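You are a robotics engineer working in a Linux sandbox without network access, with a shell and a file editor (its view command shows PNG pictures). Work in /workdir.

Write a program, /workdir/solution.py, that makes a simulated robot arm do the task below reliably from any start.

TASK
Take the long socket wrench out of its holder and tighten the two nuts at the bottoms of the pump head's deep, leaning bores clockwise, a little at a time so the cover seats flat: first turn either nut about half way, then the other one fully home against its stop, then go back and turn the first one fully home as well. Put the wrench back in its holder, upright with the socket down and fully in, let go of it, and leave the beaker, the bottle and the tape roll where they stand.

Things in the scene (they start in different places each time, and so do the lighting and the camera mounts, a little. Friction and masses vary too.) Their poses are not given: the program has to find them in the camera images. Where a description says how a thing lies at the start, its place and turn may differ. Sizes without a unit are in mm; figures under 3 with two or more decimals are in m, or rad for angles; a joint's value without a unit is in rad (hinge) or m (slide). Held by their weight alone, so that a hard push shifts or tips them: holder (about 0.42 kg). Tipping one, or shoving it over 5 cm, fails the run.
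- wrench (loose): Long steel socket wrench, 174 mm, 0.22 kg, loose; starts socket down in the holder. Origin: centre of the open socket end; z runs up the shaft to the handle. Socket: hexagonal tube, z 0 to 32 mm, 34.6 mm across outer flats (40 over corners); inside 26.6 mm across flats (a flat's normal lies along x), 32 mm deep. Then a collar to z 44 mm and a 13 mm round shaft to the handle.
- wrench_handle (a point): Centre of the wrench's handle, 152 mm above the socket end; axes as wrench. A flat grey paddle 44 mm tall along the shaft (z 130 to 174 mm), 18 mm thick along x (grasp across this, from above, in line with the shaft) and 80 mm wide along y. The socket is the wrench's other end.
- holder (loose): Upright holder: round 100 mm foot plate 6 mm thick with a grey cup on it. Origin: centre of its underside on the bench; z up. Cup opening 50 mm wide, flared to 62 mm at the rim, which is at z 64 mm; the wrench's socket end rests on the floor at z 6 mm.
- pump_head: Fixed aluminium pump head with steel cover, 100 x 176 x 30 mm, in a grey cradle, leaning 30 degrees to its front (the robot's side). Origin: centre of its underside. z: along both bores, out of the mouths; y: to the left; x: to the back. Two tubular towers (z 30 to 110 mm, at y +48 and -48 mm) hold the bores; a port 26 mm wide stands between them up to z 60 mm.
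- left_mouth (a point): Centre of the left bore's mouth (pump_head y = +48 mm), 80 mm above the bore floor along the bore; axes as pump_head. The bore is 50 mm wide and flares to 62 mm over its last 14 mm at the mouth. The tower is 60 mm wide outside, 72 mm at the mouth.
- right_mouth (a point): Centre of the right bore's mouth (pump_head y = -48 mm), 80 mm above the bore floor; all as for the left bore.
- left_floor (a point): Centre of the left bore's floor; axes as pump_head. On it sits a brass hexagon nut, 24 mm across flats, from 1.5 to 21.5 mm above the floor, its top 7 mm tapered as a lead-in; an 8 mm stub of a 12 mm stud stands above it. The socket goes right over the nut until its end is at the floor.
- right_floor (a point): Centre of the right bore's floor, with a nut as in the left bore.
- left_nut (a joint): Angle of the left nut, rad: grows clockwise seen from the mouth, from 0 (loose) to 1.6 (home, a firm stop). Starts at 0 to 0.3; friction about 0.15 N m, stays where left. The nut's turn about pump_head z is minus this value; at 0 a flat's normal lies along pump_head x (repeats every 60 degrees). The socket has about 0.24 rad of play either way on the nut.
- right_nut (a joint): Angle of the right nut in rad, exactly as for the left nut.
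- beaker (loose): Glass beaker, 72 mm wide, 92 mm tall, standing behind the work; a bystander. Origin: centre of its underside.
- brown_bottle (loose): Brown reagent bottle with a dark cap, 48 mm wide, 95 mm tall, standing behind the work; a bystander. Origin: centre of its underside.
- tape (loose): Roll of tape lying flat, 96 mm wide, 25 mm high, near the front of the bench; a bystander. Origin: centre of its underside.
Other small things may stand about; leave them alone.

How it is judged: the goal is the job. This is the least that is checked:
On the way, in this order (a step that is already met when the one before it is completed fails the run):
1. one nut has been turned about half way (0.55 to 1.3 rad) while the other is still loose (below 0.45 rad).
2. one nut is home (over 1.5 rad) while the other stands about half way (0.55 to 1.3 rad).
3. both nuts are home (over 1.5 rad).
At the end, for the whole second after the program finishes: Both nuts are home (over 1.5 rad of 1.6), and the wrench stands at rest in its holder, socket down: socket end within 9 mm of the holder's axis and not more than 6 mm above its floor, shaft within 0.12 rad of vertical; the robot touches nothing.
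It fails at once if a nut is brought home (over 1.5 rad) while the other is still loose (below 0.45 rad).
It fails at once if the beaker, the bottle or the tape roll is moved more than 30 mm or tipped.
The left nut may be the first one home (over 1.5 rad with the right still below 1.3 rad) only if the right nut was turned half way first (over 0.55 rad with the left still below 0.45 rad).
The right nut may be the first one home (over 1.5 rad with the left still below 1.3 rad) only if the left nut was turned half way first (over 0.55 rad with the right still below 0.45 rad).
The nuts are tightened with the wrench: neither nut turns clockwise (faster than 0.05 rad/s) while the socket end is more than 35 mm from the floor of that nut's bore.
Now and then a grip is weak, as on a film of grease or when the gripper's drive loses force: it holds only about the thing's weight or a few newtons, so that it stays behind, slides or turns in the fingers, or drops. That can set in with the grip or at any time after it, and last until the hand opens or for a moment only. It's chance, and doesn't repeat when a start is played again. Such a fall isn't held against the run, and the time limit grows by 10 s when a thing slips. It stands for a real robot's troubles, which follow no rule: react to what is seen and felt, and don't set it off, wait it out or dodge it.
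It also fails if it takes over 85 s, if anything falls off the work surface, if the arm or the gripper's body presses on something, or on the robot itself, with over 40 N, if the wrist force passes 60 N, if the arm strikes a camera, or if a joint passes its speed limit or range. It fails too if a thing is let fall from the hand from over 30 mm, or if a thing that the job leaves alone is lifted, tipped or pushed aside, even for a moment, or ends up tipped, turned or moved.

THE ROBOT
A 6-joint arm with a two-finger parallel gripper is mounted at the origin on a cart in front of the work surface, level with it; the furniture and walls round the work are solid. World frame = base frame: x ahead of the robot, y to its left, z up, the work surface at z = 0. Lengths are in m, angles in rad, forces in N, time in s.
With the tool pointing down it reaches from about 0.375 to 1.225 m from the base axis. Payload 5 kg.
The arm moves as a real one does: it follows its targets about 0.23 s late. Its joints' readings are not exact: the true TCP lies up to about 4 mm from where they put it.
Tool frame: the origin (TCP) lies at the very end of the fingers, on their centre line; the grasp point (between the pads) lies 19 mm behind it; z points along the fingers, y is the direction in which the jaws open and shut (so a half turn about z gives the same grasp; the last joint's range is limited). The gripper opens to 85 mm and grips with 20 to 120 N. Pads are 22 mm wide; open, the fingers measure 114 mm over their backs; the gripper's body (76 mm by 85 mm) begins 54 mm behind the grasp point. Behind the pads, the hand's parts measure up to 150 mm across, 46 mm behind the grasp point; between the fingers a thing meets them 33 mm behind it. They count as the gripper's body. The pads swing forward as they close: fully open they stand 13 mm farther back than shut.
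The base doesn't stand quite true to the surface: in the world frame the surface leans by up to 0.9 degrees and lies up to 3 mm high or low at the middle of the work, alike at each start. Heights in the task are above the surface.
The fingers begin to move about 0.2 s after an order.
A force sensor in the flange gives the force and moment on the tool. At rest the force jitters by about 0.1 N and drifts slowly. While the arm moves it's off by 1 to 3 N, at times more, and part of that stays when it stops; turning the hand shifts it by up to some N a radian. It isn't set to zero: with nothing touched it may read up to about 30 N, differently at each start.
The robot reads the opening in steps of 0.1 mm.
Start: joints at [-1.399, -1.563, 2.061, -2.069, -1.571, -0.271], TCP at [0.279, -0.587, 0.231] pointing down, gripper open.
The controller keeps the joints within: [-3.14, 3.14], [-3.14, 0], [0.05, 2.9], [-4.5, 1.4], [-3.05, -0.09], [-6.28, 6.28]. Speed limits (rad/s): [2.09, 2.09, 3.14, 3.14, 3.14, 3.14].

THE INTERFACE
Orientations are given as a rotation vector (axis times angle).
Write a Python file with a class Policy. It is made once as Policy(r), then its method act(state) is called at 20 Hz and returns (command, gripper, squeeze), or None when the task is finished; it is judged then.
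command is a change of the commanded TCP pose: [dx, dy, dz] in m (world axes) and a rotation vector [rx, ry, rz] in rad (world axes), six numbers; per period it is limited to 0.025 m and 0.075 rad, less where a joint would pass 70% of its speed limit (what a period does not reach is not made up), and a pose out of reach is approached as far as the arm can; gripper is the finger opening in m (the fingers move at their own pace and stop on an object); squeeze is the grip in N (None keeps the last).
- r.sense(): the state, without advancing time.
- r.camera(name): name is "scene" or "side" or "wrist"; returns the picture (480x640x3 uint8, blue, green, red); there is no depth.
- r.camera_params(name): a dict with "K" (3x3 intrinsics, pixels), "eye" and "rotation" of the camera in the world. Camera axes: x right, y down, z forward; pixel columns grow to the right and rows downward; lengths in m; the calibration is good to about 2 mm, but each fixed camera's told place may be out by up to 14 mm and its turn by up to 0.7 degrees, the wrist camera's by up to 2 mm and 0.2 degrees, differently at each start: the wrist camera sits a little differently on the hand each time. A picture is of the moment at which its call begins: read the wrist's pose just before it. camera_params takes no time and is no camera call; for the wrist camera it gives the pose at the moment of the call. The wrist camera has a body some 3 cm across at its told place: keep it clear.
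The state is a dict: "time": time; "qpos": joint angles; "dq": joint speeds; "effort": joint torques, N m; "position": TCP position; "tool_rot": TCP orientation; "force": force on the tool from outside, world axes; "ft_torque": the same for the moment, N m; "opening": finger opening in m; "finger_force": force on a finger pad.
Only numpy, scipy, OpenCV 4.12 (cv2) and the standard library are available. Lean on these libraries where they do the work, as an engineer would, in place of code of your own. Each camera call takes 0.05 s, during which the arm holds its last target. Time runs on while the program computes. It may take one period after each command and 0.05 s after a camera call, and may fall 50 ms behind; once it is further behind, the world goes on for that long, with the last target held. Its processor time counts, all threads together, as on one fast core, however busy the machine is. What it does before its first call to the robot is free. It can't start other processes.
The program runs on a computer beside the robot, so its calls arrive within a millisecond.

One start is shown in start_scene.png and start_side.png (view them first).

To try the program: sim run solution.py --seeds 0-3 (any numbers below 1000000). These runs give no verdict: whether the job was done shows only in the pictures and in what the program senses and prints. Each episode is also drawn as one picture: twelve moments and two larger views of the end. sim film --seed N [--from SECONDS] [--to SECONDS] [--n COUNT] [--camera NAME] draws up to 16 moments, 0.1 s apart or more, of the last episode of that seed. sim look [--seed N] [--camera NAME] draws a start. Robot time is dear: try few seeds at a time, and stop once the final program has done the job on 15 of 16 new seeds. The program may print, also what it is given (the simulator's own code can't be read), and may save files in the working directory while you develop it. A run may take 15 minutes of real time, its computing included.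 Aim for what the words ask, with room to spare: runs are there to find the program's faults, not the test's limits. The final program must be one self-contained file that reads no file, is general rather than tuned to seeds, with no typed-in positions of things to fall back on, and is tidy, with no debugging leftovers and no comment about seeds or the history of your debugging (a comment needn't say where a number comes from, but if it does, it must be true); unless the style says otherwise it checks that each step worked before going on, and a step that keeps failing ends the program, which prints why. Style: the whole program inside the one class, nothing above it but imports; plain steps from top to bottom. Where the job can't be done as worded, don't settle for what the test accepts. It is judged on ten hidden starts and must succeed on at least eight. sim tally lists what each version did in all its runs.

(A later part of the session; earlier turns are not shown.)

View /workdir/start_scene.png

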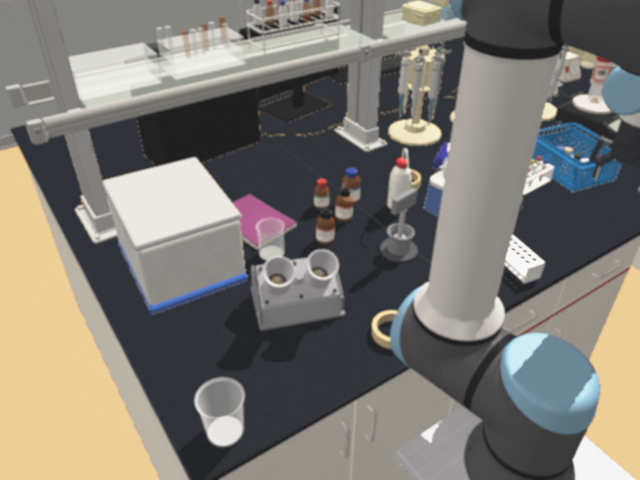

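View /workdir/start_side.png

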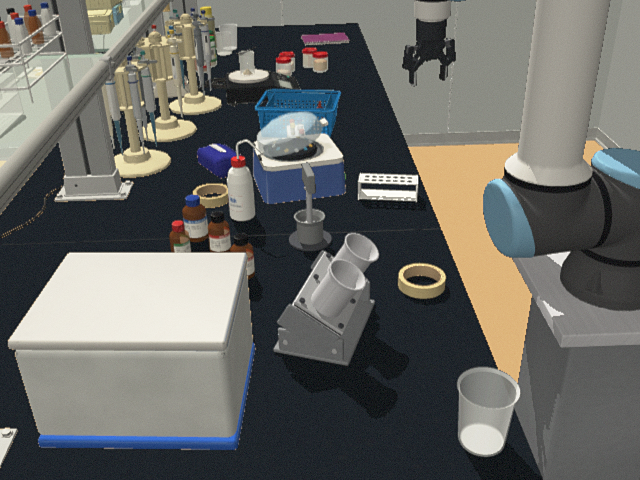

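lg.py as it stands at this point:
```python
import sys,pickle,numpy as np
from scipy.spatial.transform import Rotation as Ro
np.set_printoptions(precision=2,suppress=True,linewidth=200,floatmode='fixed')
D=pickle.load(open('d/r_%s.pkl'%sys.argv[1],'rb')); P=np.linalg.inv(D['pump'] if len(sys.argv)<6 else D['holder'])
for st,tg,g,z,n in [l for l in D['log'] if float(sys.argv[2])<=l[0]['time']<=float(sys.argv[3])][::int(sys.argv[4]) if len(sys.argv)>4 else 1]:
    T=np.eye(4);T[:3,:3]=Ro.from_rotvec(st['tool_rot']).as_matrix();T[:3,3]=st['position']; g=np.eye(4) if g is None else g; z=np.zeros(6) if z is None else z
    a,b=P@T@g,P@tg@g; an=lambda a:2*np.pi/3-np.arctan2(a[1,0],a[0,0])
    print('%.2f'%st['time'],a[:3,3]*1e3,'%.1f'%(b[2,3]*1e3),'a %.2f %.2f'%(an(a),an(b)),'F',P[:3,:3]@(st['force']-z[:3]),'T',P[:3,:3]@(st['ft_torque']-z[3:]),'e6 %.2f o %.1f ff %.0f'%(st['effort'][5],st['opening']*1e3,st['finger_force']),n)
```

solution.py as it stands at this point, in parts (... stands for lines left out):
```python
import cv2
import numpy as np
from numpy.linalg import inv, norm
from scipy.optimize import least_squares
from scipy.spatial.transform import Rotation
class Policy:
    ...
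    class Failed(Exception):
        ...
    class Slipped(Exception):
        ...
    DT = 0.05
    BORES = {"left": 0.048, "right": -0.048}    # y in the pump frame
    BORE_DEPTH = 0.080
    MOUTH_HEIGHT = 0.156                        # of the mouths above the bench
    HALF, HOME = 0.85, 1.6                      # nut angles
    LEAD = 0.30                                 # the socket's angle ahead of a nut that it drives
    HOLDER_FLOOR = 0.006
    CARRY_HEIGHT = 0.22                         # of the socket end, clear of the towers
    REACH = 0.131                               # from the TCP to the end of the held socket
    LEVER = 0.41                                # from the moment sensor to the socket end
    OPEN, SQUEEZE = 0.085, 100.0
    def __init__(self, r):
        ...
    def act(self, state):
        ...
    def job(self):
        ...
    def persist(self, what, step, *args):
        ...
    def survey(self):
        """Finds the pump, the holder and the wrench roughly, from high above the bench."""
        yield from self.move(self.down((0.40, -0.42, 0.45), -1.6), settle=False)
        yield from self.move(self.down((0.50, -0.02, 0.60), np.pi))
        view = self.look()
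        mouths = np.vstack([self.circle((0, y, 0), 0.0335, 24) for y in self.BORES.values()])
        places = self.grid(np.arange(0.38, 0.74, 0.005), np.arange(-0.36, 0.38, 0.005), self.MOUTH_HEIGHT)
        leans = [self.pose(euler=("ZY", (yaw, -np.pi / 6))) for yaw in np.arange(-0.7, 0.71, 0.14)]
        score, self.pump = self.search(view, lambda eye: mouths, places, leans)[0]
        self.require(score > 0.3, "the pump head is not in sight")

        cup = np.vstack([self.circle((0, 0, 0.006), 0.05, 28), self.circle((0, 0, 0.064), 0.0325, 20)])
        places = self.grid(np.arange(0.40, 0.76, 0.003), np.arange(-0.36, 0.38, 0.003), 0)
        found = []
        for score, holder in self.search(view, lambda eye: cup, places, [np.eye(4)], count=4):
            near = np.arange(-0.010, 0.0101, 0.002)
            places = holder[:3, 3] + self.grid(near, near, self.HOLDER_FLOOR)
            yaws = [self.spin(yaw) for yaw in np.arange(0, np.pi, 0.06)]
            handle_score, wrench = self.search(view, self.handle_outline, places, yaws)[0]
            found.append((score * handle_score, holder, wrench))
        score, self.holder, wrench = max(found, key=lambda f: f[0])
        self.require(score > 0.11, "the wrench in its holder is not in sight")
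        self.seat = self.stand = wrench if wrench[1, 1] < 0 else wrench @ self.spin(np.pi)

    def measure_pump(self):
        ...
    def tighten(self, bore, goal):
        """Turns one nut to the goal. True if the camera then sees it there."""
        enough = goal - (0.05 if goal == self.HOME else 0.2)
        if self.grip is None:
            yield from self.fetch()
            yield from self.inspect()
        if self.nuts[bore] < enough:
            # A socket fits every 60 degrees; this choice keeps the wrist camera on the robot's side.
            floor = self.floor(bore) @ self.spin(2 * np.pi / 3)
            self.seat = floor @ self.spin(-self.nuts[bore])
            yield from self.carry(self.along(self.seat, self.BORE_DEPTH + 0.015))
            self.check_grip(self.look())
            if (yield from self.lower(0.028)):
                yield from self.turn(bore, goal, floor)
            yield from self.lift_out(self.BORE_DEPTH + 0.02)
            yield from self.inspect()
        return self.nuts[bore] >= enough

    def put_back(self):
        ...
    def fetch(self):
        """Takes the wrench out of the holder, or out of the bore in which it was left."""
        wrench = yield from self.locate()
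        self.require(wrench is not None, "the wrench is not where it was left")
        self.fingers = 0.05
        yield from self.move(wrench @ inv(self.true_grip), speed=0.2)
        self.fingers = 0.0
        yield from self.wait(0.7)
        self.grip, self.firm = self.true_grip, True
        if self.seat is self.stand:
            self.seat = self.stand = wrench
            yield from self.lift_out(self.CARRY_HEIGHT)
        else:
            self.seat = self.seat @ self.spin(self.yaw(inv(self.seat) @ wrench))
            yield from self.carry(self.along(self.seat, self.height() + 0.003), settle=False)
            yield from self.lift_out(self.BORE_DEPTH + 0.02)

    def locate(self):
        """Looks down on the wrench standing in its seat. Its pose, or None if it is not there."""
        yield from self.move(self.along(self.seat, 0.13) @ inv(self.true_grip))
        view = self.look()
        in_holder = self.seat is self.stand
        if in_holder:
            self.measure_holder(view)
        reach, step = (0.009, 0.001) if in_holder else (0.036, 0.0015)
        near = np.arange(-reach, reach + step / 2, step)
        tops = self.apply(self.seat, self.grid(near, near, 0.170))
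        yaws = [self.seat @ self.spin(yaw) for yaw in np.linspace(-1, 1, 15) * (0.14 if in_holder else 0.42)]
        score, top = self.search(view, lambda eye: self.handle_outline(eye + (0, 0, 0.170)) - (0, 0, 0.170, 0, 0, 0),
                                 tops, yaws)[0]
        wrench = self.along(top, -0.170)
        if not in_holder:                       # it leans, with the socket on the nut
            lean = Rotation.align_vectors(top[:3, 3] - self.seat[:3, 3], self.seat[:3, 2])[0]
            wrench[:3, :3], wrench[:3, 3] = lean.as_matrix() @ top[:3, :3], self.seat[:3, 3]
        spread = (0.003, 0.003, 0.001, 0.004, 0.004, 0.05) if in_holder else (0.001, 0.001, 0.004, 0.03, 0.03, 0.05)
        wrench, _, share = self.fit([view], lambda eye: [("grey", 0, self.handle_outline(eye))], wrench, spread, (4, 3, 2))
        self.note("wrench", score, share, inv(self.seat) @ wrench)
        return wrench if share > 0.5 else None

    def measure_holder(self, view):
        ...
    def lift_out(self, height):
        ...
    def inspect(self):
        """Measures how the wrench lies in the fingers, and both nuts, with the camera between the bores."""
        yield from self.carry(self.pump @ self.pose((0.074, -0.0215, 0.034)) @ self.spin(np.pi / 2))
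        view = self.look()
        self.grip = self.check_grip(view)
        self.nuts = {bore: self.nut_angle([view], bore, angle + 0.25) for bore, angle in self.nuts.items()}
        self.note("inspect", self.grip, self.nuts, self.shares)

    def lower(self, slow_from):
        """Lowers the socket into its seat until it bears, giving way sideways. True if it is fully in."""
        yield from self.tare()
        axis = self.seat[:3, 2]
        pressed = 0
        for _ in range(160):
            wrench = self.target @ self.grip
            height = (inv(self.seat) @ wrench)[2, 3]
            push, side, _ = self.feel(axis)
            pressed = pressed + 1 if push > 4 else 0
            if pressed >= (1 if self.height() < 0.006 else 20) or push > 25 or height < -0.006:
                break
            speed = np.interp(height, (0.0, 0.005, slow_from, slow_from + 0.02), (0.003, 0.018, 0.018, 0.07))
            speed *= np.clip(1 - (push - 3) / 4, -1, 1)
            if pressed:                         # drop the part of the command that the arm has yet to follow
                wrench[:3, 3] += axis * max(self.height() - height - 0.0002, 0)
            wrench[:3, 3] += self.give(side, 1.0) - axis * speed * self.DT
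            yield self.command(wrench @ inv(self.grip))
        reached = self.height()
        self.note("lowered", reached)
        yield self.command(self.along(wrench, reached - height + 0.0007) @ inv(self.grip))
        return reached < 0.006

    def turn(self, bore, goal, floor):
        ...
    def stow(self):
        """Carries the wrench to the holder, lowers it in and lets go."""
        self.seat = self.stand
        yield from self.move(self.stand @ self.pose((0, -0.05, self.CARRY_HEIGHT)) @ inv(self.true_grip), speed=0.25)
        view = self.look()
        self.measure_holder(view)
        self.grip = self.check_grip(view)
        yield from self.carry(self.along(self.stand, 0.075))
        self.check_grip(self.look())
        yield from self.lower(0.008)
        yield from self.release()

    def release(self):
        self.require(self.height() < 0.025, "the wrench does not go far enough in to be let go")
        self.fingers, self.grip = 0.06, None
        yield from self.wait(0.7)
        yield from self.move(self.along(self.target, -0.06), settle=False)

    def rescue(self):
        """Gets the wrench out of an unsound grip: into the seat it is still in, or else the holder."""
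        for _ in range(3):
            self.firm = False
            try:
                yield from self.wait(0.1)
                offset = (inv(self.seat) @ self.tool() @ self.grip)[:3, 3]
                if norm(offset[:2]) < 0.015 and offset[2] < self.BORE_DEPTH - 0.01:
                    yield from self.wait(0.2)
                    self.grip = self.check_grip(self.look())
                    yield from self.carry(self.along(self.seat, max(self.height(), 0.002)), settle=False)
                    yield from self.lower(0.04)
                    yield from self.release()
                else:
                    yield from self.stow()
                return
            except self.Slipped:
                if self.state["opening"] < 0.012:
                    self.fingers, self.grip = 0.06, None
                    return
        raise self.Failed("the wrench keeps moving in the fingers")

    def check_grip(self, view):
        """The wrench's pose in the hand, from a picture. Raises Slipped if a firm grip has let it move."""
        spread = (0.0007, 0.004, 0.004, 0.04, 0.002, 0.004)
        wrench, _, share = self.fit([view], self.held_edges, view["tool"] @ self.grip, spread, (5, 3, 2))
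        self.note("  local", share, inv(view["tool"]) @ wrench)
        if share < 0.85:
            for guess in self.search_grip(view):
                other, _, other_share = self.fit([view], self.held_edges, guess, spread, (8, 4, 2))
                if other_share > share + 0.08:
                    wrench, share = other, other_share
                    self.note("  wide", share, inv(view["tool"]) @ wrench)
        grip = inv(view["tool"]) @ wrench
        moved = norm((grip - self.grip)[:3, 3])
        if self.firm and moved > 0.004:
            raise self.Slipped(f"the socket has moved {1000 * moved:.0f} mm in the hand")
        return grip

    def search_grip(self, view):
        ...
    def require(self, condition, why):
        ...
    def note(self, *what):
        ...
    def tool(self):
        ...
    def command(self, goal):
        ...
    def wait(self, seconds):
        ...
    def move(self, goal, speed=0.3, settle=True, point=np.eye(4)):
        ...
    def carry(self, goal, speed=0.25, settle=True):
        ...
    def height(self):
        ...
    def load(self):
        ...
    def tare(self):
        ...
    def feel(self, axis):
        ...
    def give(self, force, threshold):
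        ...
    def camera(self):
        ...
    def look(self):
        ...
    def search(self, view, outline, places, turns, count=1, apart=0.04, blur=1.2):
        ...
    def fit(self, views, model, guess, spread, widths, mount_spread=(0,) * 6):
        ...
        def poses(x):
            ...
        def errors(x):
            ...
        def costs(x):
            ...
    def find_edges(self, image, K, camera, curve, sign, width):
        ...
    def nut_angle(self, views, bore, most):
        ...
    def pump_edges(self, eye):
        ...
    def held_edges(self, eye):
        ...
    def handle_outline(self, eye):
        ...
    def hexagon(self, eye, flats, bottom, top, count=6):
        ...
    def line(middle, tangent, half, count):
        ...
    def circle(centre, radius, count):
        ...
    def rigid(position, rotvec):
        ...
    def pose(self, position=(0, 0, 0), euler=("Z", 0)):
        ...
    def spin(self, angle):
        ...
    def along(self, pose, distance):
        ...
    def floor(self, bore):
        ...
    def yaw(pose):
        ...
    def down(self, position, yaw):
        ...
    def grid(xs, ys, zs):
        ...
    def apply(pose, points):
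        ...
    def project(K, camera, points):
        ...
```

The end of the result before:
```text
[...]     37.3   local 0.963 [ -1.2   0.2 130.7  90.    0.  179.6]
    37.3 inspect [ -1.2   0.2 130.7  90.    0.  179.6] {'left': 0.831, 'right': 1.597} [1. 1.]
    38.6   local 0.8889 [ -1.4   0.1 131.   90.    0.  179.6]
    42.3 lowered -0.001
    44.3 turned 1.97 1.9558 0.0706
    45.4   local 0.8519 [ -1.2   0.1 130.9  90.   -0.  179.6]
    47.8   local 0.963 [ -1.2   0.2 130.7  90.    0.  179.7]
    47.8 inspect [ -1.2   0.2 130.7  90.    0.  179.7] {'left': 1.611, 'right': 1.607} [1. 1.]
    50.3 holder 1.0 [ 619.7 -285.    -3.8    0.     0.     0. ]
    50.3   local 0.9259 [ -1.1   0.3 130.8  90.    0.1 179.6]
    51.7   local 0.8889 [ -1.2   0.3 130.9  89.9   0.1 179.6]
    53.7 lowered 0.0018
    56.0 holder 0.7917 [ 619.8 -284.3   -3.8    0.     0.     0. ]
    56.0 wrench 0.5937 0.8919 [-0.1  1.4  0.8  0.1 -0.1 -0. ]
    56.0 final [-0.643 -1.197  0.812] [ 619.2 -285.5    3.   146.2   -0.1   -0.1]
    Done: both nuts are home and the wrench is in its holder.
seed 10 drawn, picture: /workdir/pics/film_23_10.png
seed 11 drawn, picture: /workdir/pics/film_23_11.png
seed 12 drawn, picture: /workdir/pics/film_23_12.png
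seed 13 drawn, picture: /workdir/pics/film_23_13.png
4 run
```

```bash
cd /workdir; python3 lg.py 276010 12.6 16.6 1 h | cut -c1-150 | awk 'NR<32||NR%4==0'; echo;  python3 lg.py 276010 20.9 26.5 2 h | cut -c1-150
```

```text
12.63 [ -0.61  -1.22 137.80] 137.5 a 3.65 3.65 F [-0.86  0.32  0.19] T [ 0.01 -0.02 -0.04] e6 0.00 o 50.0 ff 0 persist/tighten/fetch/wait
12.68 [ -0.61  -1.22 137.69] 137.5 a 3.65 3.65 F [-0.97  0.10 -0.06] T [ 0.01 -0.01 -0.04] e6 -0.00 o 50.0 ff 0 persist/tighten/fetch/wait
12.73 [ -0.62  -1.22 137.62] 137.5 a 3.65 3.65 F [-0.93  0.12  0.09] T [ 0.01 -0.01 -0.04] e6 -0.00 o 50.0 ff 0 persist/tighten/fetch/wait
12.78 [ -0.61  -1.22 137.58] 137.5 a 3.65 3.65 F [-1.00  0.17  0.10] T [ 0.01 -0.01 -0.04] e6 0.00 o 50.0 ff 0 persist/tighten/fetch/wait
12.83 [ -0.61  -1.23 137.56] 137.5 a 3.65 3.65 F [-0.90  0.15  0.21] T [-0.01 -0.02 -0.05] e6 0.00 o 44.2 ff 0 persist/tighten/fetch/wait
12.88 [ -0.62  -1.22 137.54] 137.5 a 3.65 3.65 F [-0.69  0.25  0.08] T [ 0.00 -0.02 -0.05] e6 0.00 o 36.8 ff 0 persist/tighten/fetch/wait
12.93 [ -0.61  -1.22 137.53] 137.5 a 3.65 3.65 F [-1.02  0.33  0.15] T [ 0.01 -0.02 -0.04] e6 0.00 o 29.2 ff 0 persist/tighten/fetch/wait
12.98 [ -0.61  -1.22 137.52] 137.5 a 3.65 3.65 F [-1.06  0.23  0.06] T [-0.00 -0.02 -0.05] e6 -0.00 o 21.7 ff 0 persist/tighten/fetch/wait
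13.03 [ -0.44  -1.34 137.71] 137.5 a 3.65 3.65 F [-0.01 -0.88  0.40] T [-0.16 -0.19 -0.04] e6 0.00 o 16.9 ff 97 persist/tighten/fetch/wait
13.08 [ -0.46  -1.34 137.69] 137.5 a 3.65 3.65 F [-0.92  0.17  2.30] T [-0.06 -0.16 -0.05] e6 -0.01 o 16.9 ff 98 persist/tighten/fetch/wait
13.13 [ -0.46  -1.35 137.70] 137.5 a 3.65 3.65 F [-0.79  0.31  2.21] T [-0.05 -0.15 -0.05] e6 0.00 o 16.9 ff 98 persist/tighten/fetch/wait
13.18 [ -0.46  -1.34 137.69] 137.5 a 3.65 3.65 F [-0.58  0.42  2.07] T [-0.06 -0.16 -0.05] e6 0.00 o 16.9 ff 98 persist/tighten/fetch/wait
13.23 [ -0.46  -1.35 137.69] 137.5 a 3.65 3.65 F [-0.63  0.24  1.79] T [-0.05 -0.15 -0.05] e6 -0.00 o 16.9 ff 98 persist/tighten/fetch/wait
13.28 [-0.19 -1.33  6.70] 8.2 a 5.22 5.22 F [-0.67  0.26  2.21] T [-0.06 -0.15 -0.05] e6 -0.00 o 16.9 ff 98 persist/tighten/fetch/lift_out/carry/move
13.33 [-0.20 -1.32  6.69] 12.7 a 5.22 5.22 F [-0.68  0.27  2.03] T [-0.06 -0.15 -0.05] e6 0.00 o 16.9 ff 98 persist/tighten/fetch/lift_out/carry/move
13.38 [-0.25 -1.28  6.75] 19.1 a 5.22 5.22 F [-0.52 -0.04 -1.06] T [-0.06 -0.13 -0.04] e6 -0.01 o 16.9 ff 98 persist/tighten/fetch/lift_out/carry/move
13.43 [-0.55 -1.07  7.10] 26.4 a 5.22 5.22 F [-0.48  0.53 -2.82] T [ 0.02 -0.01 -0.04] e6 -0.00 o 16.9 ff 97 persist/tighten/fetch/lift_out/carry/move
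13.48 [-0.73 -0.94  8.50] 33.7 a 5.22 5.22 F [-0.88 -0.43 -2.89] T [ 0.03 -0.07 -0.05] e6 0.00 o 16.9 ff 98 persist/tighten/fetch/lift_out/carry/move
13.53 [-0.79 -0.90 11.25] 33.7 a 5.22 5.22 F [-1.35 -0.21 -2.23] T [ 0.03 -0.01 -0.04] e6 -0.01 o 17.4 ff 53 persist/rescue/wait
13.58 [-0.78 -0.92 15.30] 33.7 a 5.22 5.22 F [-1.19 -0.26 -2.13] T [ 0.02 -0.01 -0.04] e6 0.01 o 17.7 ff 22 persist/rescue/wait
13.63 [-0.60 -1.05 20.03] 33.7 a 5.22 5.22 F [-0.96 -0.36 -3.34] T [ 0.02 -0.09 -0.04] e6 0.00 o 16.9 ff 100 persist/rescue/wait
13.68 [-0.43 -1.18 24.15] 33.7 a 5.22 5.22 F [-1.33  0.14 -1.57] T [ 0.01 -0.03 -0.05] e6 -0.00 o 16.9 ff 99 persist/rescue/wait
13.73 [-0.34 -1.23 27.25] 33.7 a 5.22 5.22 F [-0.98  0.52 -1.21] T [ 0.02 -0.02 -0.04] e6 0.00 o 16.9 ff 99 persist/rescue/wait
13.78 [-0.35 -1.23 29.40] 33.7 a 5.22 5.22 F [-1.16  0.91 -1.47] T [ 0.01 -0.02 -0.05] e6 0.00 o 16.9 ff 99 persist/rescue/wait
13.83 [-0.73  0.24 28.11] 30.8 a 5.22 5.22 F [-1.56  0.29 -1.68] T [ 0.02 -0.02 -0.04] e6 0.01 o 16.9 ff 99 persist/rescue/carry/move
13.93 [-0.82  0.30 29.69] 30.2 a 5.22 5.22 F [-1.16  0.68 -1.82] T [ 0.02 -0.02 -0.04] e6 0.00 o 16.9 ff 99 persist/rescue/carry/move
13.98 [-0.85  0.32 30.08] 29.6 a 5.22 5.22 F [-0.72  0.21 -2.02] T [ 0.02 -0.02 -0.03] e6 0.01 o 16.9 ff 99 persist/rescue/carry/move
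14.03 [-0.83  0.27 30.29] 28.9 a 5.22 5.22 F [-1.06  0.56 -1.85] T [ 0.02 -0.02 -0.05] e6 0.01 o 16.9 ff 99 persist/rescue/carry/move
14.08 [-0.82  0.23 30.27] 28.3 a 5.22 5.22 F [-1.06  0.42 -2.01] T [ 0.01 -0.01 -0.04] e6 0.05 o 16.9 ff 99 persist/rescue/carry/move
14.13 [-0.80  0.05 30.06] 28.1 a 5.22 5.22 F [-0.73  0.42 -2.02] T [ 0.01 -0.02 -0.04] e6 0.03 o 16.9 ff 99 persist/rescue/carry/move
14.18 [-0.77 -0.16 29.71] 28.1 a 5.22 5.22 F [-0.86  0.12 -1.83] T [ 0.02 -0.02 -0.04] e6 0.01 o 16.9 ff 99 persist/rescue/lower/tare
14.23 [-0.74 -0.37 29.29] 28.1 a 5.22 5.22 F [-0.98  0.56 -1.85] T [ 0.02 -0.02 -0.04] e6 -0.01 o 16.9 ff 99 persist/rescue/lower/tare
14.43 [-0.63 -0.89 28.17] 25.4 a 5.22 5.22 F [-0.29 -0.35  0.19] T [ 0.01 -0.00 -0.01] e6 -0.02 o 16.9 ff 99 persist/rescue/lower
14.63 [-0.57 -1.04 26.10] 21.8 a 5.22 5.22 F [ 0.18 -0.13  0.58] T [ 0.01 -0.00 -0.00] e6 -0.00 o 16.9 ff 99 persist/rescue/lower
14.83 [-0.58 -1.06 22.81] 18.2 a 5.22 5.22 F [-0.08  0.32  0.41] T [0.00 0.00 0.00] e6 0.00 o 16.9 ff 99 persist/rescue/lower
15.03 [-0.58 -1.06 19.27] 14.6 a 5.22 5.22 F [ 0.06 -0.19  0.43] T [ 0.01 -0.01 -0.00] e6 0.00 o 16.9 ff 99 persist/rescue/lower
15.23 [-0.58 -1.05 15.67] 11.0 a 5.22 5.22 F [-0.15 -0.11  0.41] T [ 0.00 -0.01 -0.00] e6 -0.00 o 16.9 ff 99 persist/rescue/lower
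15.43 [-0.57 -1.05 12.10] 8.4 a 5.22 5.22 F [-0.11 -0.58  0.17] T [ 0.00 -0.00 -0.01] e6 0.00 o 16.9 ff 99 persist/rescue/lower
15.63 [-0.58 -1.04  9.19] 7.0 a 5.22 5.22 F [0.77 0.04 0.54] T [ 0.00 -0.01  0.00] e6 -0.00 o 16.9 ff 99 persist/rescue/lower
15.83 [-0.58 -1.04  7.40] 6.3 a 5.22 5.22 F [ 0.09 -0.56  0.58] T [ 0.01  0.00 -0.01] e6 0.00 o 16.9 ff 99 persist/rescue/lower
16.03 [-0.47 -1.14  6.52] 7.2 a 5.22 5.22 F [-0.87 -0.04  4.99] T [0.10 0.38 0.01] e6 0.01 o 16.9 ff 100 persist/rescue/lower
16.23 [ -0.48  -1.56 140.36] 141.0 a 3.65 3.65 F [ 0.28 -0.37  0.08] T [ 0.02  0.00 -0.00] e6 0.00 o 16.9 ff 99 persist/rescue/release/wait
16.43 [ -0.46  -1.60 140.83] 141.0 a 3.65 3.65 F [-0.02 -0.27  2.53] T [ 0.00  0.00 -0.01] e6 0.00 o 37.6 ff 0 persist/rescue/release/wait

20.93 [-0.97 -2.15 41.30] 47.9 a 5.22 5.22 F [-0.39 -0.05  0.68] T [-0.01  0.00 -0.01] e6 -0.00 o 16.9 ff 97 persist/tighten/fetch/lift_out/carry/move
21.08 [-1.17 -2.02 44.74] 60.9 a 5.22 5.22 F [-0.13 -0.62 -0.10] T [-0.01 -0.01 -0.00] e6 0.00 o 16.9 ff 97 persist/tighten/fetch/lift_out/carry/move
21.18 [-1.43 -1.85 47.76] 83.6 a 5.22 5.22 F [ 0.95 -0.62 -0.26] T [-0.01  0.00 -0.00] e6 -0.00 o 16.9 ff 97 persist/tighten/fetch/lift_out/carry/move
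21.28 [-1.56 -1.79 56.70] 112.5 a 5.22 5.22 F [ 0.75  0.09 -1.17] T [-0.01  0.00 -0.01] e6 -0.00 o 16.9 ff 97 persist/tighten/fetch/lift_out/carry/mov
21.38 [-1.39 -1.96 73.36] 144.0 a 5.22 5.22 F [ 0.48 -1.50 -1.73] T [-0.01 -0.00 -0.01] e6 0.01 o 16.9 ff 98 persist/tighten/fetch/lift_out/carry/move
21.48 [-1.00 -2.32 96.77] 144.0 a 5.22 5.22 F [ 1.15 -1.29  0.02] T [-0.02  0.01 -0.00] e6 -0.01 o 17.8 ff 15 persist/rescue/wait
21.58 [ -0.41  -2.81 120.22] 149.3 a 5.22 5.22 F [ 0.23 -1.39  1.37] T [-0.03 -0.03 -0.01] e6 0.02 o 16.9 ff 99 persist/rescue/stow/move
21.68 [ -0.65  -2.25 133.98] 162.6 a 5.22 5.22 F [-0.76 -0.62  0.44] T [-0.07  0.00 -0.01] e6 0.21 o 16.9 ff 99 persist/rescue/stow/move
21.78 [ -1.22   0.44 143.73] 180.4 a 5.22 5.22 F [-1.30 -0.51 -1.40] T [-0.10  0.01 -0.00] e6 0.28 o 16.9 ff 99 persist/rescue/stow/move
21.88 [ -1.52   6.15 155.40] 199.1 a 5.22 5.22 F [-0.12  0.01 -0.28] T [-0.09  0.00 -0.01] e6 0.25 o 16.9 ff 99 persist/rescue/stow/move
21.98 [ -1.60  14.50 170.33] 215.2 a 5.22 5.22 F [-1.39  0.19 -0.31] T [-0.06 -0.00 -0.01] e6 0.14 o 16.9 ff 99 persist/rescue/stow/move
22.08 [ -1.62  24.21 187.06] 224.9 a 5.22 5.22 F [-0.50 -0.21 -0.00] T [-0.01 -0.00 -0.00] e6 -0.02 o 16.9 ff 99 persist/rescue/stow/move
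22.18 [ -1.71  33.56 202.92] 226.3 a 5.22 5.22 F [-0.10 -0.87  1.50] T [ 0.05 -0.01 -0.01] e6 -0.20 o 16.9 ff 99 persist/rescue/stow/move/wait
22.28 [ -1.87  40.59 214.78] 226.3 a 5.22 5.22 F [-0.02 -0.23  0.48] T [ 0.08 -0.00  0.00] e6 -0.31 o 16.9 ff 99 persist/rescue/stow/move/wait
22.38 [ -2.13  44.54 221.18] 226.3 a 5.22 5.22 F [0.07 0.09 0.35] T [ 0.05  0.00 -0.01] e6 -0.18 o 16.9 ff 99 persist/rescue/stow/move/wait
22.48 [ -2.36  46.42 224.03] 226.3 a 5.22 5.22 F [ 0.13 -0.16 -0.38] T [ 0.02  0.00 -0.01] e6 -0.09 o 16.9 ff 99 persist/rescue/stow/move
22.58 [ -2.49  47.26 225.23] 226.3 a 5.22 5.22 F [ 0.09 -0.54 -0.01] T [ 0.00  0.01 -0.00] e6 -0.04 o 16.9 ff 99 persist/rescue/stow/move
22.73 [ -2.93  48.66 223.18] 217.5 a 5.22 5.22 F [-0.00 -0.46 -0.23] T [-0.01  0.01 -0.00] e6 -0.02 o 16.9 ff 99 persist/rescue/stow/carry/move
22.83 [ -2.88  48.41 222.73] 201.3 a 5.22 5.22 F [0.57 0.01 0.83] T [ 0.02  0.01 -0.00] e6 -0.15 o 16.9 ff 99 persist/rescue/stow/carry/move
22.93 [ -2.57  46.78 218.30] 178.3 a 5.22 5.22 F [0.13 0.25 2.09] T [ 0.05 -0.00 -0.01] e6 -0.19 o 16.9 ff 99 persist/rescue/stow/carry/move
23.03 [ -2.18  42.85 206.99] 152.0 a 5.22 5.22 F [-0.89  0.75  1.58] T [ 0.05  0.01 -0.00] e6 -0.18 o 16.9 ff 99 persist/rescue/stow/carry/move
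23.13 [ -1.59  36.64 189.30] 125.8 a 5.22 5.22 F [0.42 1.09 0.34] T [ 0.04  0.00 -0.01] e6 -0.12 o 16.9 ff 99 persist/rescue/stow/carry/move
23.23 [ -0.99  28.90 166.87] 102.8 a 5.22 5.22 F [-0.11  0.01 -0.09] T [ 0.00 -0.00 -0.01] e6 -0.04 o 16.9 ff 99 persist/rescue/stow/carry/move
23.33 [ -0.51  20.62 142.57] 86.6 a 5.22 5.22 F [0.36 1.04 0.95] T [-0.02 -0.00  0.00] e6 0.04 o 16.9 ff 99 persist/rescue/stow/carry/move
23.43 [ -0.27  12.89 119.54] 80.5 a 5.22 5.22 F [ 0.64 -0.44 -0.28] T [-0.05 -0.01  0.00] e6 0.13 o 16.9 ff 99 persist/rescue/stow/carry/move
23.53 [ -0.30   6.82 101.03] 80.5 a 5.22 5.22 F [ 0.89  0.98 -2.07] T [-0.07 -0.00 -0.00] e6 0.20 o 16.9 ff 99 persist/rescue/stow/carry/move/wait
23.63 [-0.39  3.12 89.75] 80.5 a 5.22 5.22 F [-0.92  0.10 -1.03] T [-0.05  0.01  0.00] e6 0.16 o 16.9 ff 99 persist/rescue/stow/carry/move/wait
23.73 [-0.40  1.30 84.29] 80.5 a 5.22 5.22 F [-0.01  0.27 -0.99] T [-0.02  0.00 -0.00] e6 0.08 o 16.9 ff 99 persist/rescue/stow/carry/move/wait
23.83 [-0.35  0.45 81.94] 80.5 a 5.22 5.22 F [-0.28 -0.11 -0.17] T [-0.00  0.01 -0.00] e6 0.04 o 16.9 ff 99 persist/rescue/stow/carry/move
23.93 [-0.30  0.08 80.97] 80.5 a 5.22 5.22 F [-0.18 -0.06  0.17] T [ 0.00  0.00 -0.00] e6 0.02 o 16.9 ff 99 persist/rescue/stow/carry/move
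24.08 [-0.27 -0.12 80.47] 80.5 a 5.22 5.22 F [-0.03 -0.10  0.17] T [ 0.00 -0.00 -0.01] e6 0.01 o 16.9 ff 99 persist/rescue/stow/lower/tare
24.18 [-0.26 -0.16 80.35] 77.0 a 5.22 5.22 F [ 0.08 -0.04 -0.08] T [-0.00 -0.00 -0.00] e6 -0.00 o 16.9 ff 99 persist/rescue/stow/lower
24.28 [-0.21 -0.21 80.14] 70.0 a 5.22 5.22 F [-0.19 -0.18  0.44] T [0.00 0.00 0.00] e6 -0.00 o 16.9 ff 99 persist/rescue/stow/lower
24.38 [-0.10 -0.29 77.75] 63.0 a 5.22 5.22 F [ 0.01  0.57 -0.18] T [-0.00  0.00  0.00] e6 -0.00 o 16.9 ff 99 persist/rescue/stow/lower
24.48 [-0.11 -0.27 72.95] 56.0 a 5.22 5.22 F [-0.14  0.41  0.68] T [-0.00  0.00  0.01] e6 0.01 o 16.9 ff 99 persist/rescue/stow/lower
24.58 [-0.12 -0.24 66.89] 49.0 a 5.22 5.22 F [-0.09 -0.13  0.24] T [-0.00  0.01  0.01] e6 0.00 o 16.9 ff 99 persist/rescue/stow/lower
24.68 [-0.12 -0.23 60.29] 42.0 a 5.22 5.22 F [-0.76 -0.43  0.15] T [0.00 0.00 0.00] e6 0.00 o 16.9 ff 99 persist/rescue/stow/lower
24.78 [-0.11 -0.22 53.45] 35.0 a 5.22 5.22 F [ 0.28 -0.26  1.21] T [-0.00  0.00 -0.00] e6 -0.00 o 16.9 ff 99 persist/rescue/stow/lower
24.88 [-0.10 -0.21 46.52] 28.2 a 5.22 5.22 F [-0.86 -0.58 -0.22] T [0.00 0.01 0.01] e6 -0.00 o 16.9 ff 99 persist/rescue/stow/lower
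24.98 [-0.08 -0.20 39.56] 23.0 a 5.22 5.22 F [-0.60 -0.32 -0.07] T [-0.00  0.00  0.01] e6 0.00 o 16.9 ff 99 persist/rescue/stow/lower
25.08 [-0.11 -0.17 32.88] 19.0 a 5.22 5.22 F [-0.26 -0.12 -0.60] T [ 0.00 -0.01 -0.00] e6 0.00 o 16.9 ff 99 persist/rescue/stow/lower
25.18 [-0.13 -0.15 27.05] 16.0 a 5.22 5.22 F [ 0.10 -0.77  0.05] T [0.00 0.00 0.00] e6 -0.00 o 16.9 ff 99 persist/rescue/stow/lower
25.28 [-0.13 -0.14 22.30] 13.7 a 5.22 5.22 F [-0.57 -1.02  0.15] T [-0.00  0.00  0.00] e6 0.01 o 16.9 ff 99 persist/rescue/stow/lower
25.38 [-0.13 -0.12 18.53] 11.8 a 5.22 5.22 F [-0.78 -0.63 -0.37] T [ 0.00  0.00 -0.00] e6 0.01 o 16.9 ff 99 persist/rescue/stow/lower
25.48 [-0.13 -0.12 15.62] 10.0 a 5.22 5.22 F [-0.25 -0.73 -0.32] T [-0.00 -0.01  0.00] e6 -0.00 o 16.9 ff 99 persist/rescue/stow/lower
25.58 [-0.11 -0.12 13.29] 8.5 a 5.22 5.22 F [-0.26  0.05  0.49] T [0.00 0.00 0.00] e6 0.01 o 16.9 ff 99 persist/rescue/stow/lower
25.68 [-0.10 -0.13 11.29] 7.4 a 5.22 5.22 F [0.07 0.48 0.40] T [-0.01 -0.00  0.01] e6 0.01 o 16.9 ff 99 persist/rescue/stow/lower
25.78 [-0.10 -0.12  9.59] 6.6 a 5.22 5.22 F [0.08 0.30 0.52] T [-0.01 -0.00  0.01] e6 0.00 o 16.9 ff 99 persist/rescue/stow/lower
25.88 [-0.09 -0.12  8.22] 6.0 a 5.22 5.22 F [-0.10 -0.09  0.38] T [-0.00 -0.00  0.01] e6 -0.01 o 16.9 ff 99 persist/rescue/stow/lower
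25.98 [-0.10 -0.12  7.17] 5.6 a 5.22 5.22 F [-0.23 -0.29  0.25] T [-0.00 -0.00  0.01] e6 0.00 o 16.9 ff 99 persist/rescue/stow/lower
26.08 [  0.11  -0.61 140.49] 141.2 a 3.65 3.65 F [-2.35  0.71 11.70] T [0.34 0.84 0.02] e6 0.02 o 16.9 ff 101 persist/rescue/stow/release/wait
26.18 [  0.19  -0.63 140.58] 141.2 a 3.65 3.65 F [-0.48  0.37  5.08] T [0.27 0.15 0.01] e6 0.00 o 16.9 ff 100 persist/rescue/stow/release/wait
26.28 [ -0.05  -0.43 140.68] 141.2 a 3.65 3.65 F [-0.40 -0.48  0.18] T [0.00 0.01 0.00] e6 -0.00 o 16.9 ff 99 persist/rescue/stow/release/wait
26.38 [ -0.04  -0.46 140.97] 141.2 a 3.65 3.65 F [-0.38 -0.70  2.02] T [-0.01  0.00  0.00] e6 -0.00 o 30.2 ff 0 persist/rescue/stow/release/wait
26.48 [ -0.03  -0.46 141.13] 141.2 a 3.65 3.65 F [-0.25 -0.17  2.17] T [-0.01  0.01  0.01] e6 0.00 o 45.1 ff 0 persist/rescue/stow/release/wait
```

```bash
cd /workdir; sim run dev.py --seeds 20-31 > o1.txt; grep -E "^seed.*ran|peaks|tag|Slip|Stop|Trying|Done|wide|Error|missed|fail" o1.txt | sed 's/(forces.*limit)//'; grep local o1.txt | awk '{print $3}' | sort -n | head -8 | xargs; grep turned o1.txt | awk '$3>1.5{print $4,$5}' | xargs; grep inspect o1.txt | grep -o "{.*" | awk 'NR%4==0'
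```

```text
seed 20: ran (56.93 s, 0.98 s of it while the program computed)
  peaks : {'wrist_N': 7.46, 'joint_speed': 0.64}
    tag 274312
    Done: both nuts are home and the wrench is in its holder.
seed 21: ran (59.84 s, 0.89 s of it while the program computed)
  peaks : {'wrist_N': 9.91, 'joint_speed': 0.64}
    tag 267894
    Done: both nuts are home and the wrench is in its holder.
seed 22: ran (57.22 s, 1.37 s of it while the program computed)
  peaks : {'wrist_N': 10.99, 'joint_speed': 0.64}
    tag 285368
    Done: both nuts are home and the wrench is in its holder.
seed 23: ran (58.13 s, 1.32 s of it while the program computed)
  peaks : {'wrist_N': 11.54, 'joint_speed': 0.64}
    tag 270353
    Done: both nuts are home and the wrench is in its holder.
seed 24: ran (58.02 s, 1.22 s of it while the program computed)
  peaks : {'wrist_N': 12.37, 'joint_speed': 0.64}
    tag 262566
    Done: both nuts are home and the wrench is in its holder.
seed 25: ran (60.66 s, 1.11 s of it while the program computed)
  peaks : {'wrist_N': 6.58, 'joint_speed': 0.64}
    tag 272823
    Done: both nuts are home and the wrench is in its holder.
seed 26: ran (56.83 s, 1.02 s of it while the program computed)
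  peaks : {'wrist_N': 10.71, 'joint_speed': 0.64}
    tag 274840
    Done: both nuts are home and the wrench is in its holder.
seed 27: ran (57.37 s, 0.97 s of it while the program computed)
  peaks : {'wrist_N': 12.9, 'joint_speed': 0.64}
    tag 247476
    Done: both nuts are home and the wrench is in its holder.
seed 28: ran (57.2 s, 1.25 s of it while the program computed)
  peaks : {'wrist_N': 10.97, 'joint_speed': 0.64}
    tag 263943
    Done: both nuts are home and the wrench is in its holder.
seed 29: ran (58.97 s, 1.12 s of it while the program computed)
  peaks : {'wrist_N': 11.79, 'joint_speed': 0.64}
    tag 234797
    Done: both nuts are home and the wrench is in its holder.
seed 30: ran (58.88 s, 0.88 s of it while the program computed)
  peaks : {'wrist_N': 9.7, 'joint_speed': 0.64}
    tag 262457
    46.7   wide 0.9259 [  -1.1   -0.3  132.7   90.    -0.  -179.9]
    Done: both nuts are home and the wrench is in its holder.
seed 31: ran (60.21 s, 0.91 s of it while the program computed)
  peaks : {'wrist_N': 11.65, 'joint_speed': 0.64}
    tag 276127
    Done: both nuts are home and the wrench is in its holder.
0.7222 0.7407 0.7593 0.7593 0.7778 0.7778 0.7778 0.7963
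1.9484 0.1055 1.9388 0.1035 1.9537 0.1276 1.9477 0.1149 1.9436 0.1359 1.9387 0.1137 1.9302 0.1025 1.9376 0.1081 1.9451 0.1374 1.9393 0.1155 1.9594 0.1279 1.948 0.1116 1.94 0.1067 1.9482 0.1337 1.9527 0.1622 1.9385 0.1126 1.943 0.102 1.955 0.1376 1.9407 0.1151 1.9563 0.1209 1.9393 0.1 1.9489 0.1348 1.9599 0.1454 1.9469 0.1105
{'left': 1.601, 'right': 1.605} [1. 1.]
{'left': 1.598, 'right': 1.598} [1. 1.]
{'left': 1.603, 'right': 1.601} [1. 1.]
{'left': 1.606, 'right': 1.604} [1. 1.]
{'left': 1.607, 'right': 1.598} [1. 1.]
{'left': 1.605, 'right': 1.599} [1. 1.]
{'left': 1.623, 'right': 1.601} [1. 1.]
{'left': 1.604, 'right': 1.598} [1. 1.]
{'left': 1.608, 'right': 1.6} [1. 1.]
{'left': 1.611, 'right': 1.605} [1. 1.]
{'left': 1.603, 'right': 1.599} [1. 1.]
{'left': 1.604, 'right': 1.61} [1. 1.]
```

```bash
cd /workdir; python3 - <<'E'
s=open('solution.py').read()
s=s.replace('''            yield from self.carry(self.along(self.seat, self.BORE_DEPTH + 0.015))
            self.check_grip(self.look())
''','''            yield from self.line_up(self.BORE_DEPTH + 0.015)
''').replace('''        yield from self.carry(self.along(self.stand, 0.075))
        self.check_grip(self.look())
''','''        yield from self.line_up(0.075)
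''').replace('''    def lower(self''','''    def line_up(self, height):
        """Brings the socket over its seat and checks that it has not shifted in the hand on the way."""
        for _ in range(3):
            yield from self.carry(self.along(self.seat, height))
            grip = self.check_grip(self.look())
            if norm((grip - self.grip)[:3, 3]) < self.SHIFT:
                return
            self.grip = grip
        raise self.Failed("the wrench keeps moving in the fingers")

    def lower(self''').replace("moved > 0.004","moved >= self.SHIFT").replace('''    OPEN, SQ''','''    SHIFT = 0.004                               # movement of the socket in the hand that counts as a slip
    OPEN, SQ''')
a=s.index("    def rescue"); b=s.index("    def check_grip")
s=s[:a]+'''    def rescue(self):
        """Gets the wrench out of an unsound grip: into the seat it is still in, or else the holder."""
        self.firm = False
        try:
            socket = self.target @ self.grip
            offset = (inv(self.seat) @ socket)[:3, 3]
            if norm(offset[:2]) < 0.015 and offset[2] < 0.06:
                yield from self.wait(0.3)
                self.grip = self.check_grip(self.look())
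                yield from self.carry(self.along(self.seat, max(self.height(), 0.002)), settle=False)
                yield from self.lower(0.04)
                yield from self.release()
            else:
                if socket[2, 3] < self.CARRY_HEIGHT - 0.01:
                    yield from self.carry(self.along(socket, (self.CARRY_HEIGHT - socket[2, 3]) / socket[2, 2]), settle=False)
                yield from self.stow()
        except self.Slipped:                    # it has left the fingers: the next step looks for it in its seat
            self.fingers, self.grip = 0.06, None

'''+s[b:]
s=s.replace('''        self.seat = self.stand
        yield from self.move(self.stand @ self.pose((0, -0.05, self.CARRY_HEIGHT)) @ inv(self.true_grip), speed=0.25)
''','''        yield from self.move(self.stand @ self.pose((0, -0.05, self.CARRY_HEIGHT)) @ inv(self.true_grip), speed=0.25)
        self.seat = self.stand
''')
s=s.replace("tops = self.apply(self.seat, self.grid(near, near, 0.170))","tops = self.apply(self.seat, self.grid(near, near, 0.170 if in_holder else (0.170, 0.179, 0.188)))")
s=s.replace('''            wrench[:3, :3], wrench[:3, 3] = lean.as_matrix() @ top[:3, :3], self.seat[:3, 3]
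''','''            top[:3, :3] = lean.as_matrix() @ top[:3, :3]
''').replace('''        wrench = self.along(top, -0.170)
        if not in_holder:''','''        if not in_holder:''').replace("self.handle_outline(eye))], wrench, spread, (4, 3, 2))","self.handle_outline(eye))],\n                                    self.along(top, -0.170), spread, (6, 3, 2))").replace("else (0.001, 0.001, 0.004, 0.03","else (0.002, 0.002, 0.006, 0.03")
open('solution.py','w').write(s)
E
cat > inj.py <<'E'

Dev=Policy
class Policy(Dev):
    def act(s,st):
        st=dict(st); name=s.log[-1][4] if s.log else ''; ov=None
        s.F=getattr(s,'F',None) or [list(f)+[None] for f in FAULTS]
        for f in s.F:
            kind,where,after,cond,t0=f
            if t0 is None and st['time']>after and where in name and s.grip is not None and eval(cond): f[4]=t0=len(s.log); print('INJECT',kind,st['time'])
            if t0 is None: continue
            k=len(s.log)-t0
            if kind=='dip' and k<2: st['finger_force']=10
            if kind=='lose':
                if k<14 and s.fingers==0: ov=.024
                if k<5: pass
                if k<14 and s.fingers==0: st['finger_force']=98; st['opening']=.017 if k<9 else 0.
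            if kind[:5]=='swing':
                if k<int(kind[5:]): ov=.0195
                if k<14 and st['opening']>.012: st['finger_force']=98; st['opening']=.017
        out=super().act(st)
        if out is not None and ov is not None: out=(out[0],ov,out[2])
        return out
E
mk(){ (cat solution.py devtail.py; echo "FAULTS=$2"; cat inj.py) > $1; }
mk f1.py "[('lose','lift_out',10,'True'),('dip','turn',35,'s.nuts[\"right\"]>.7')]"
mk f2.py "[('swing1','inspect',10,'s.target[2,2]>-.9'),('lose','lift_out',33,'s.height()>.005')]"
sim run f1.py --seeds 40 > o1.txt & sim run f2.py --seeds 41 > o2.txt; wait; cat o1.txt o2.txt
```

```text
seed 40: ran (74.16 s, 1.76 s of it while the program computed)
  peaks (forces smoothed over 0.04 s; joint_speed as a share of its limit): {'wrist_N': 13.98, 'joint_speed': 0.64}
  printed:
    tag 239406
    7.7 pump fit 0.7054 [ 527.3 -180.5  153.9  -19.   -30.2    0.6] [ 1.5  0.5 -0.1  0.   0.1 -0. ] {'left': 0.18, 'right': 0.048}
    10.4 holder 0.7708 [608.3 211.4  -2.    0.    0.    0. ]
    10.4 wrench 0.5559 0.6486 [-0.   2.   0.3 -2.   0.1  0. ]
    INJECT lose 12.4667
    Slip at 12.9 s: the fingers are empty.
    14.0 holder 0.7917 [608.3 211.4  -2.5   0.    0.    0. ]
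    14.0 wrench 0.6 0.7027 [-1.   2.8 -0.   0.  -0.  -0.1]
    16.6   local 0.9074 [ -2.7   0.  129.9  90.    0.  179.5]
    19.7   local 0.963 [ -2.6   0.1 129.7  90.    0.  179.6]
    19.7 inspect [ -2.6   0.1 129.7  90.    0.  179.6] {'left': 0.194, 'right': 0.021} [1. 1.]
    20.9   local 0.8889 [ -2.8  -0.1 130.   90.   -0.  179.5]
    24.7 lowered -0.0011
    26.5 turned 1.15 1.1362 -0.0145
    27.5   local 0.9259 [ -2.5   0.  130.3  90.    0.  179.7]
    29.3   local 0.9815 [ -2.5   0.1 129.6  90.    0.  179.6]
    29.3 inspect [ -2.5   0.1 129.6  90.    0.  179.6] {'left': 0.835, 'right': 0.011} [1. 1.]
    30.6   local 0.9074 [ -2.8  -0.1 130.1  90.   -0.  179.6]
    34.2 lowered -0.0007
    INJECT dip 35.9167
    Slip at 35.9 s: the fingers have lost their force.
    36.2   local 0.6667 [ -2.5   0.  130.2  90.    0.1 179.7]
    37.0 lowered 0.0013
    39.4 wrench 0.3328 0.9324 [ -1.8   0.    2.1  19.2  -4.7 -12.8]
    42.8   local 0.4815 [   1.9    0.3  129.5   90.     0.  -179.3]
    44.6   local 0.7593 [ -2.4   0.5 129.1  89.9   0.1 179.1]
    44.6 inspect [ -2.4   0.5 129.1  89.9   0.1 179.1] {'left': 0.836, 'right': 0.976} [1.    0.972]
    45.9   local 0.7963 [ -2.6   0.6 129.3  89.8   0.2 179.1]
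    49.5 lowered 0.0005
    51.3 turned 1.97 1.9504 0.1022
    52.3   local 0.8704 [ -2.5   0.8 129.4  89.9   0.2 179.2]
    54.7   local 0.9444 [ -2.3   1.  129.1  89.8   0.2 179.2]
    54.7 inspect [ -2.3   1.  129.1  89.8   0.2 179.2] {'left': 0.838, 'right': 1.597} [1. 1.]
    56.0   local 0.8889 [ -2.7   0.8 129.8  89.8   0.3 179.1]
    59.3 lowered 0.0002
    61.3 turned 1.97 1.9497 0.1112
    62.3   local 0.8333 [ -2.5   1.  129.   89.8   0.3 179.1]
    64.8   local 0.9444 [ -2.4   1.1 129.7  89.7   0.3 179.2]
    64.8 inspect [ -2.4   1.1 129.7  89.7   0.3 179.2] {'left': 1.605, 'right': 1.603} [1. 1.]
    67.2 holder 1.0 [608.8 211.1  -3.4   0.    0.    0. ]
    67.2   local 0.9815 [ -2.6   1.1 130.3  89.7   0.4 179.2]
    68.5   local 0.9074 [ -2.6   1.2 130.   89.7   0.4 179.2]
    70.5 lowered 0.0023
    72.7 holder 0.75 [608.4 211.4  -2.7   0.    0.    0. ]
    72.7 wrench 0.5944 0.7973 [-0.7  2.6  0.1  0.4 -0.  -0.1]
    72.7 final [-0.714 -2.637  0.077] [607.7 208.8   3.3 149.7   0.1  -0.1]
    Done: both nuts are home and the wrench is in its holder.
seed 40 drawn, picture: /workdir/pics/film_37_40.png
1 run
seed 41: ran (43.4 s, 2.1 s of it while the program computed)
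  peaks (forces smoothed over 0.04 s; joint_speed as a share of its limit): {'wrist_N': 13.95, 'joint_speed': 0.64}
  printed:
    tag 272338
    8.1 pump fit 0.7232 [545.2 185.3 159.2  16.5 -30.5   0.2] [ 0.1  1.2 -0.  -0.  -0.  -0. ] {'left': 0.097, 'right': 0.124}
    11.3 holder 0.75 [ 670.3 -202.2   -0.3    0.     0.     0. ]
    11.3 wrench 0.4279 0.8243 [ 1.   1.2  0.4 -1.4  0.1 -0. ]
    13.9   local 0.8889 [ -1.   -0.4 132.   90.   -0.  179.8]
    INJECT swing1 16.2667
    17.4   local 0.4074 [ -0.2   0.6 133.2  90.   -0.  179.5]
    17.4   wide 0.7407 [   6.8    0.2  142.    89.9    0.1 -179.5]
    Slip at 17.4 s: the socket has moved 13 mm in the hand.
    20.1 holder 1.0 [ 670.4 -202.2   -1.8    0.     0.     0. ]
    20.1   local 0.2963 [  0.7   1.  129.8  90.    0.  179.4]
    20.1   wide 0.7222 [   6.9    0.2  142.1   89.9    0.1 -179.4]
    21.5   local 0.7778 [   6.6    0.5  142.    89.9    0.2 -179.6]
    23.6 lowered 0.0025
    25.8 holder 0.75 [ 670.1 -202.2   -1.5    0.     0.     0. ]
    25.8 wrench 0.406 0.7297 [ 1.5  1.9  0.1  0.3  0.  -0. ]
    28.4   local 0.7222 [ -2.5  -0.4 130.   90.    0.  178.8]
    28.4   wide 0.9259 [ -2.6  -0.4 130.4  90.    0.  179.9]
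    32.0   local 0.7593 [ -2.7  -0.5 130.4  90.   -0.  179. ]
    32.0   wide 0.9259 [ -2.6  -0.5 130.2  90.   -0.  179.9]
    32.0 inspect [ -2.6  -0.5 130.2  90.   -0.  179.9] {'left': 0.098, 'right': 0.123} [1. 1.]
    33.5   local 0.9074 [ -2.6  -0.5 130.2  90.   -0.1 179.9]
    37.2 lowered -0.001
    39.1 turned 1.15 1.1354 -0.0213
    INJECT lose 39.8083
    40.1   local 0.1296 [  -1.9   -0.8  130.9   90.    -0.  -179.5]
    40.1   wide 0.4074 [  69.5    0.1  108.9   90.    -0.  -149.5]
    Slip at 40.1 s: the socket has moved 75 mm in the hand.
    41.6 wrench 0.2604 0.1081 [ 3.5 -3.9 21.9 -2.8  9.2  9.7]
    Stopped: the wrench is not where it was left
seed 41 drawn, picture: /workdir/pics/film_36_41.png
1 run
```

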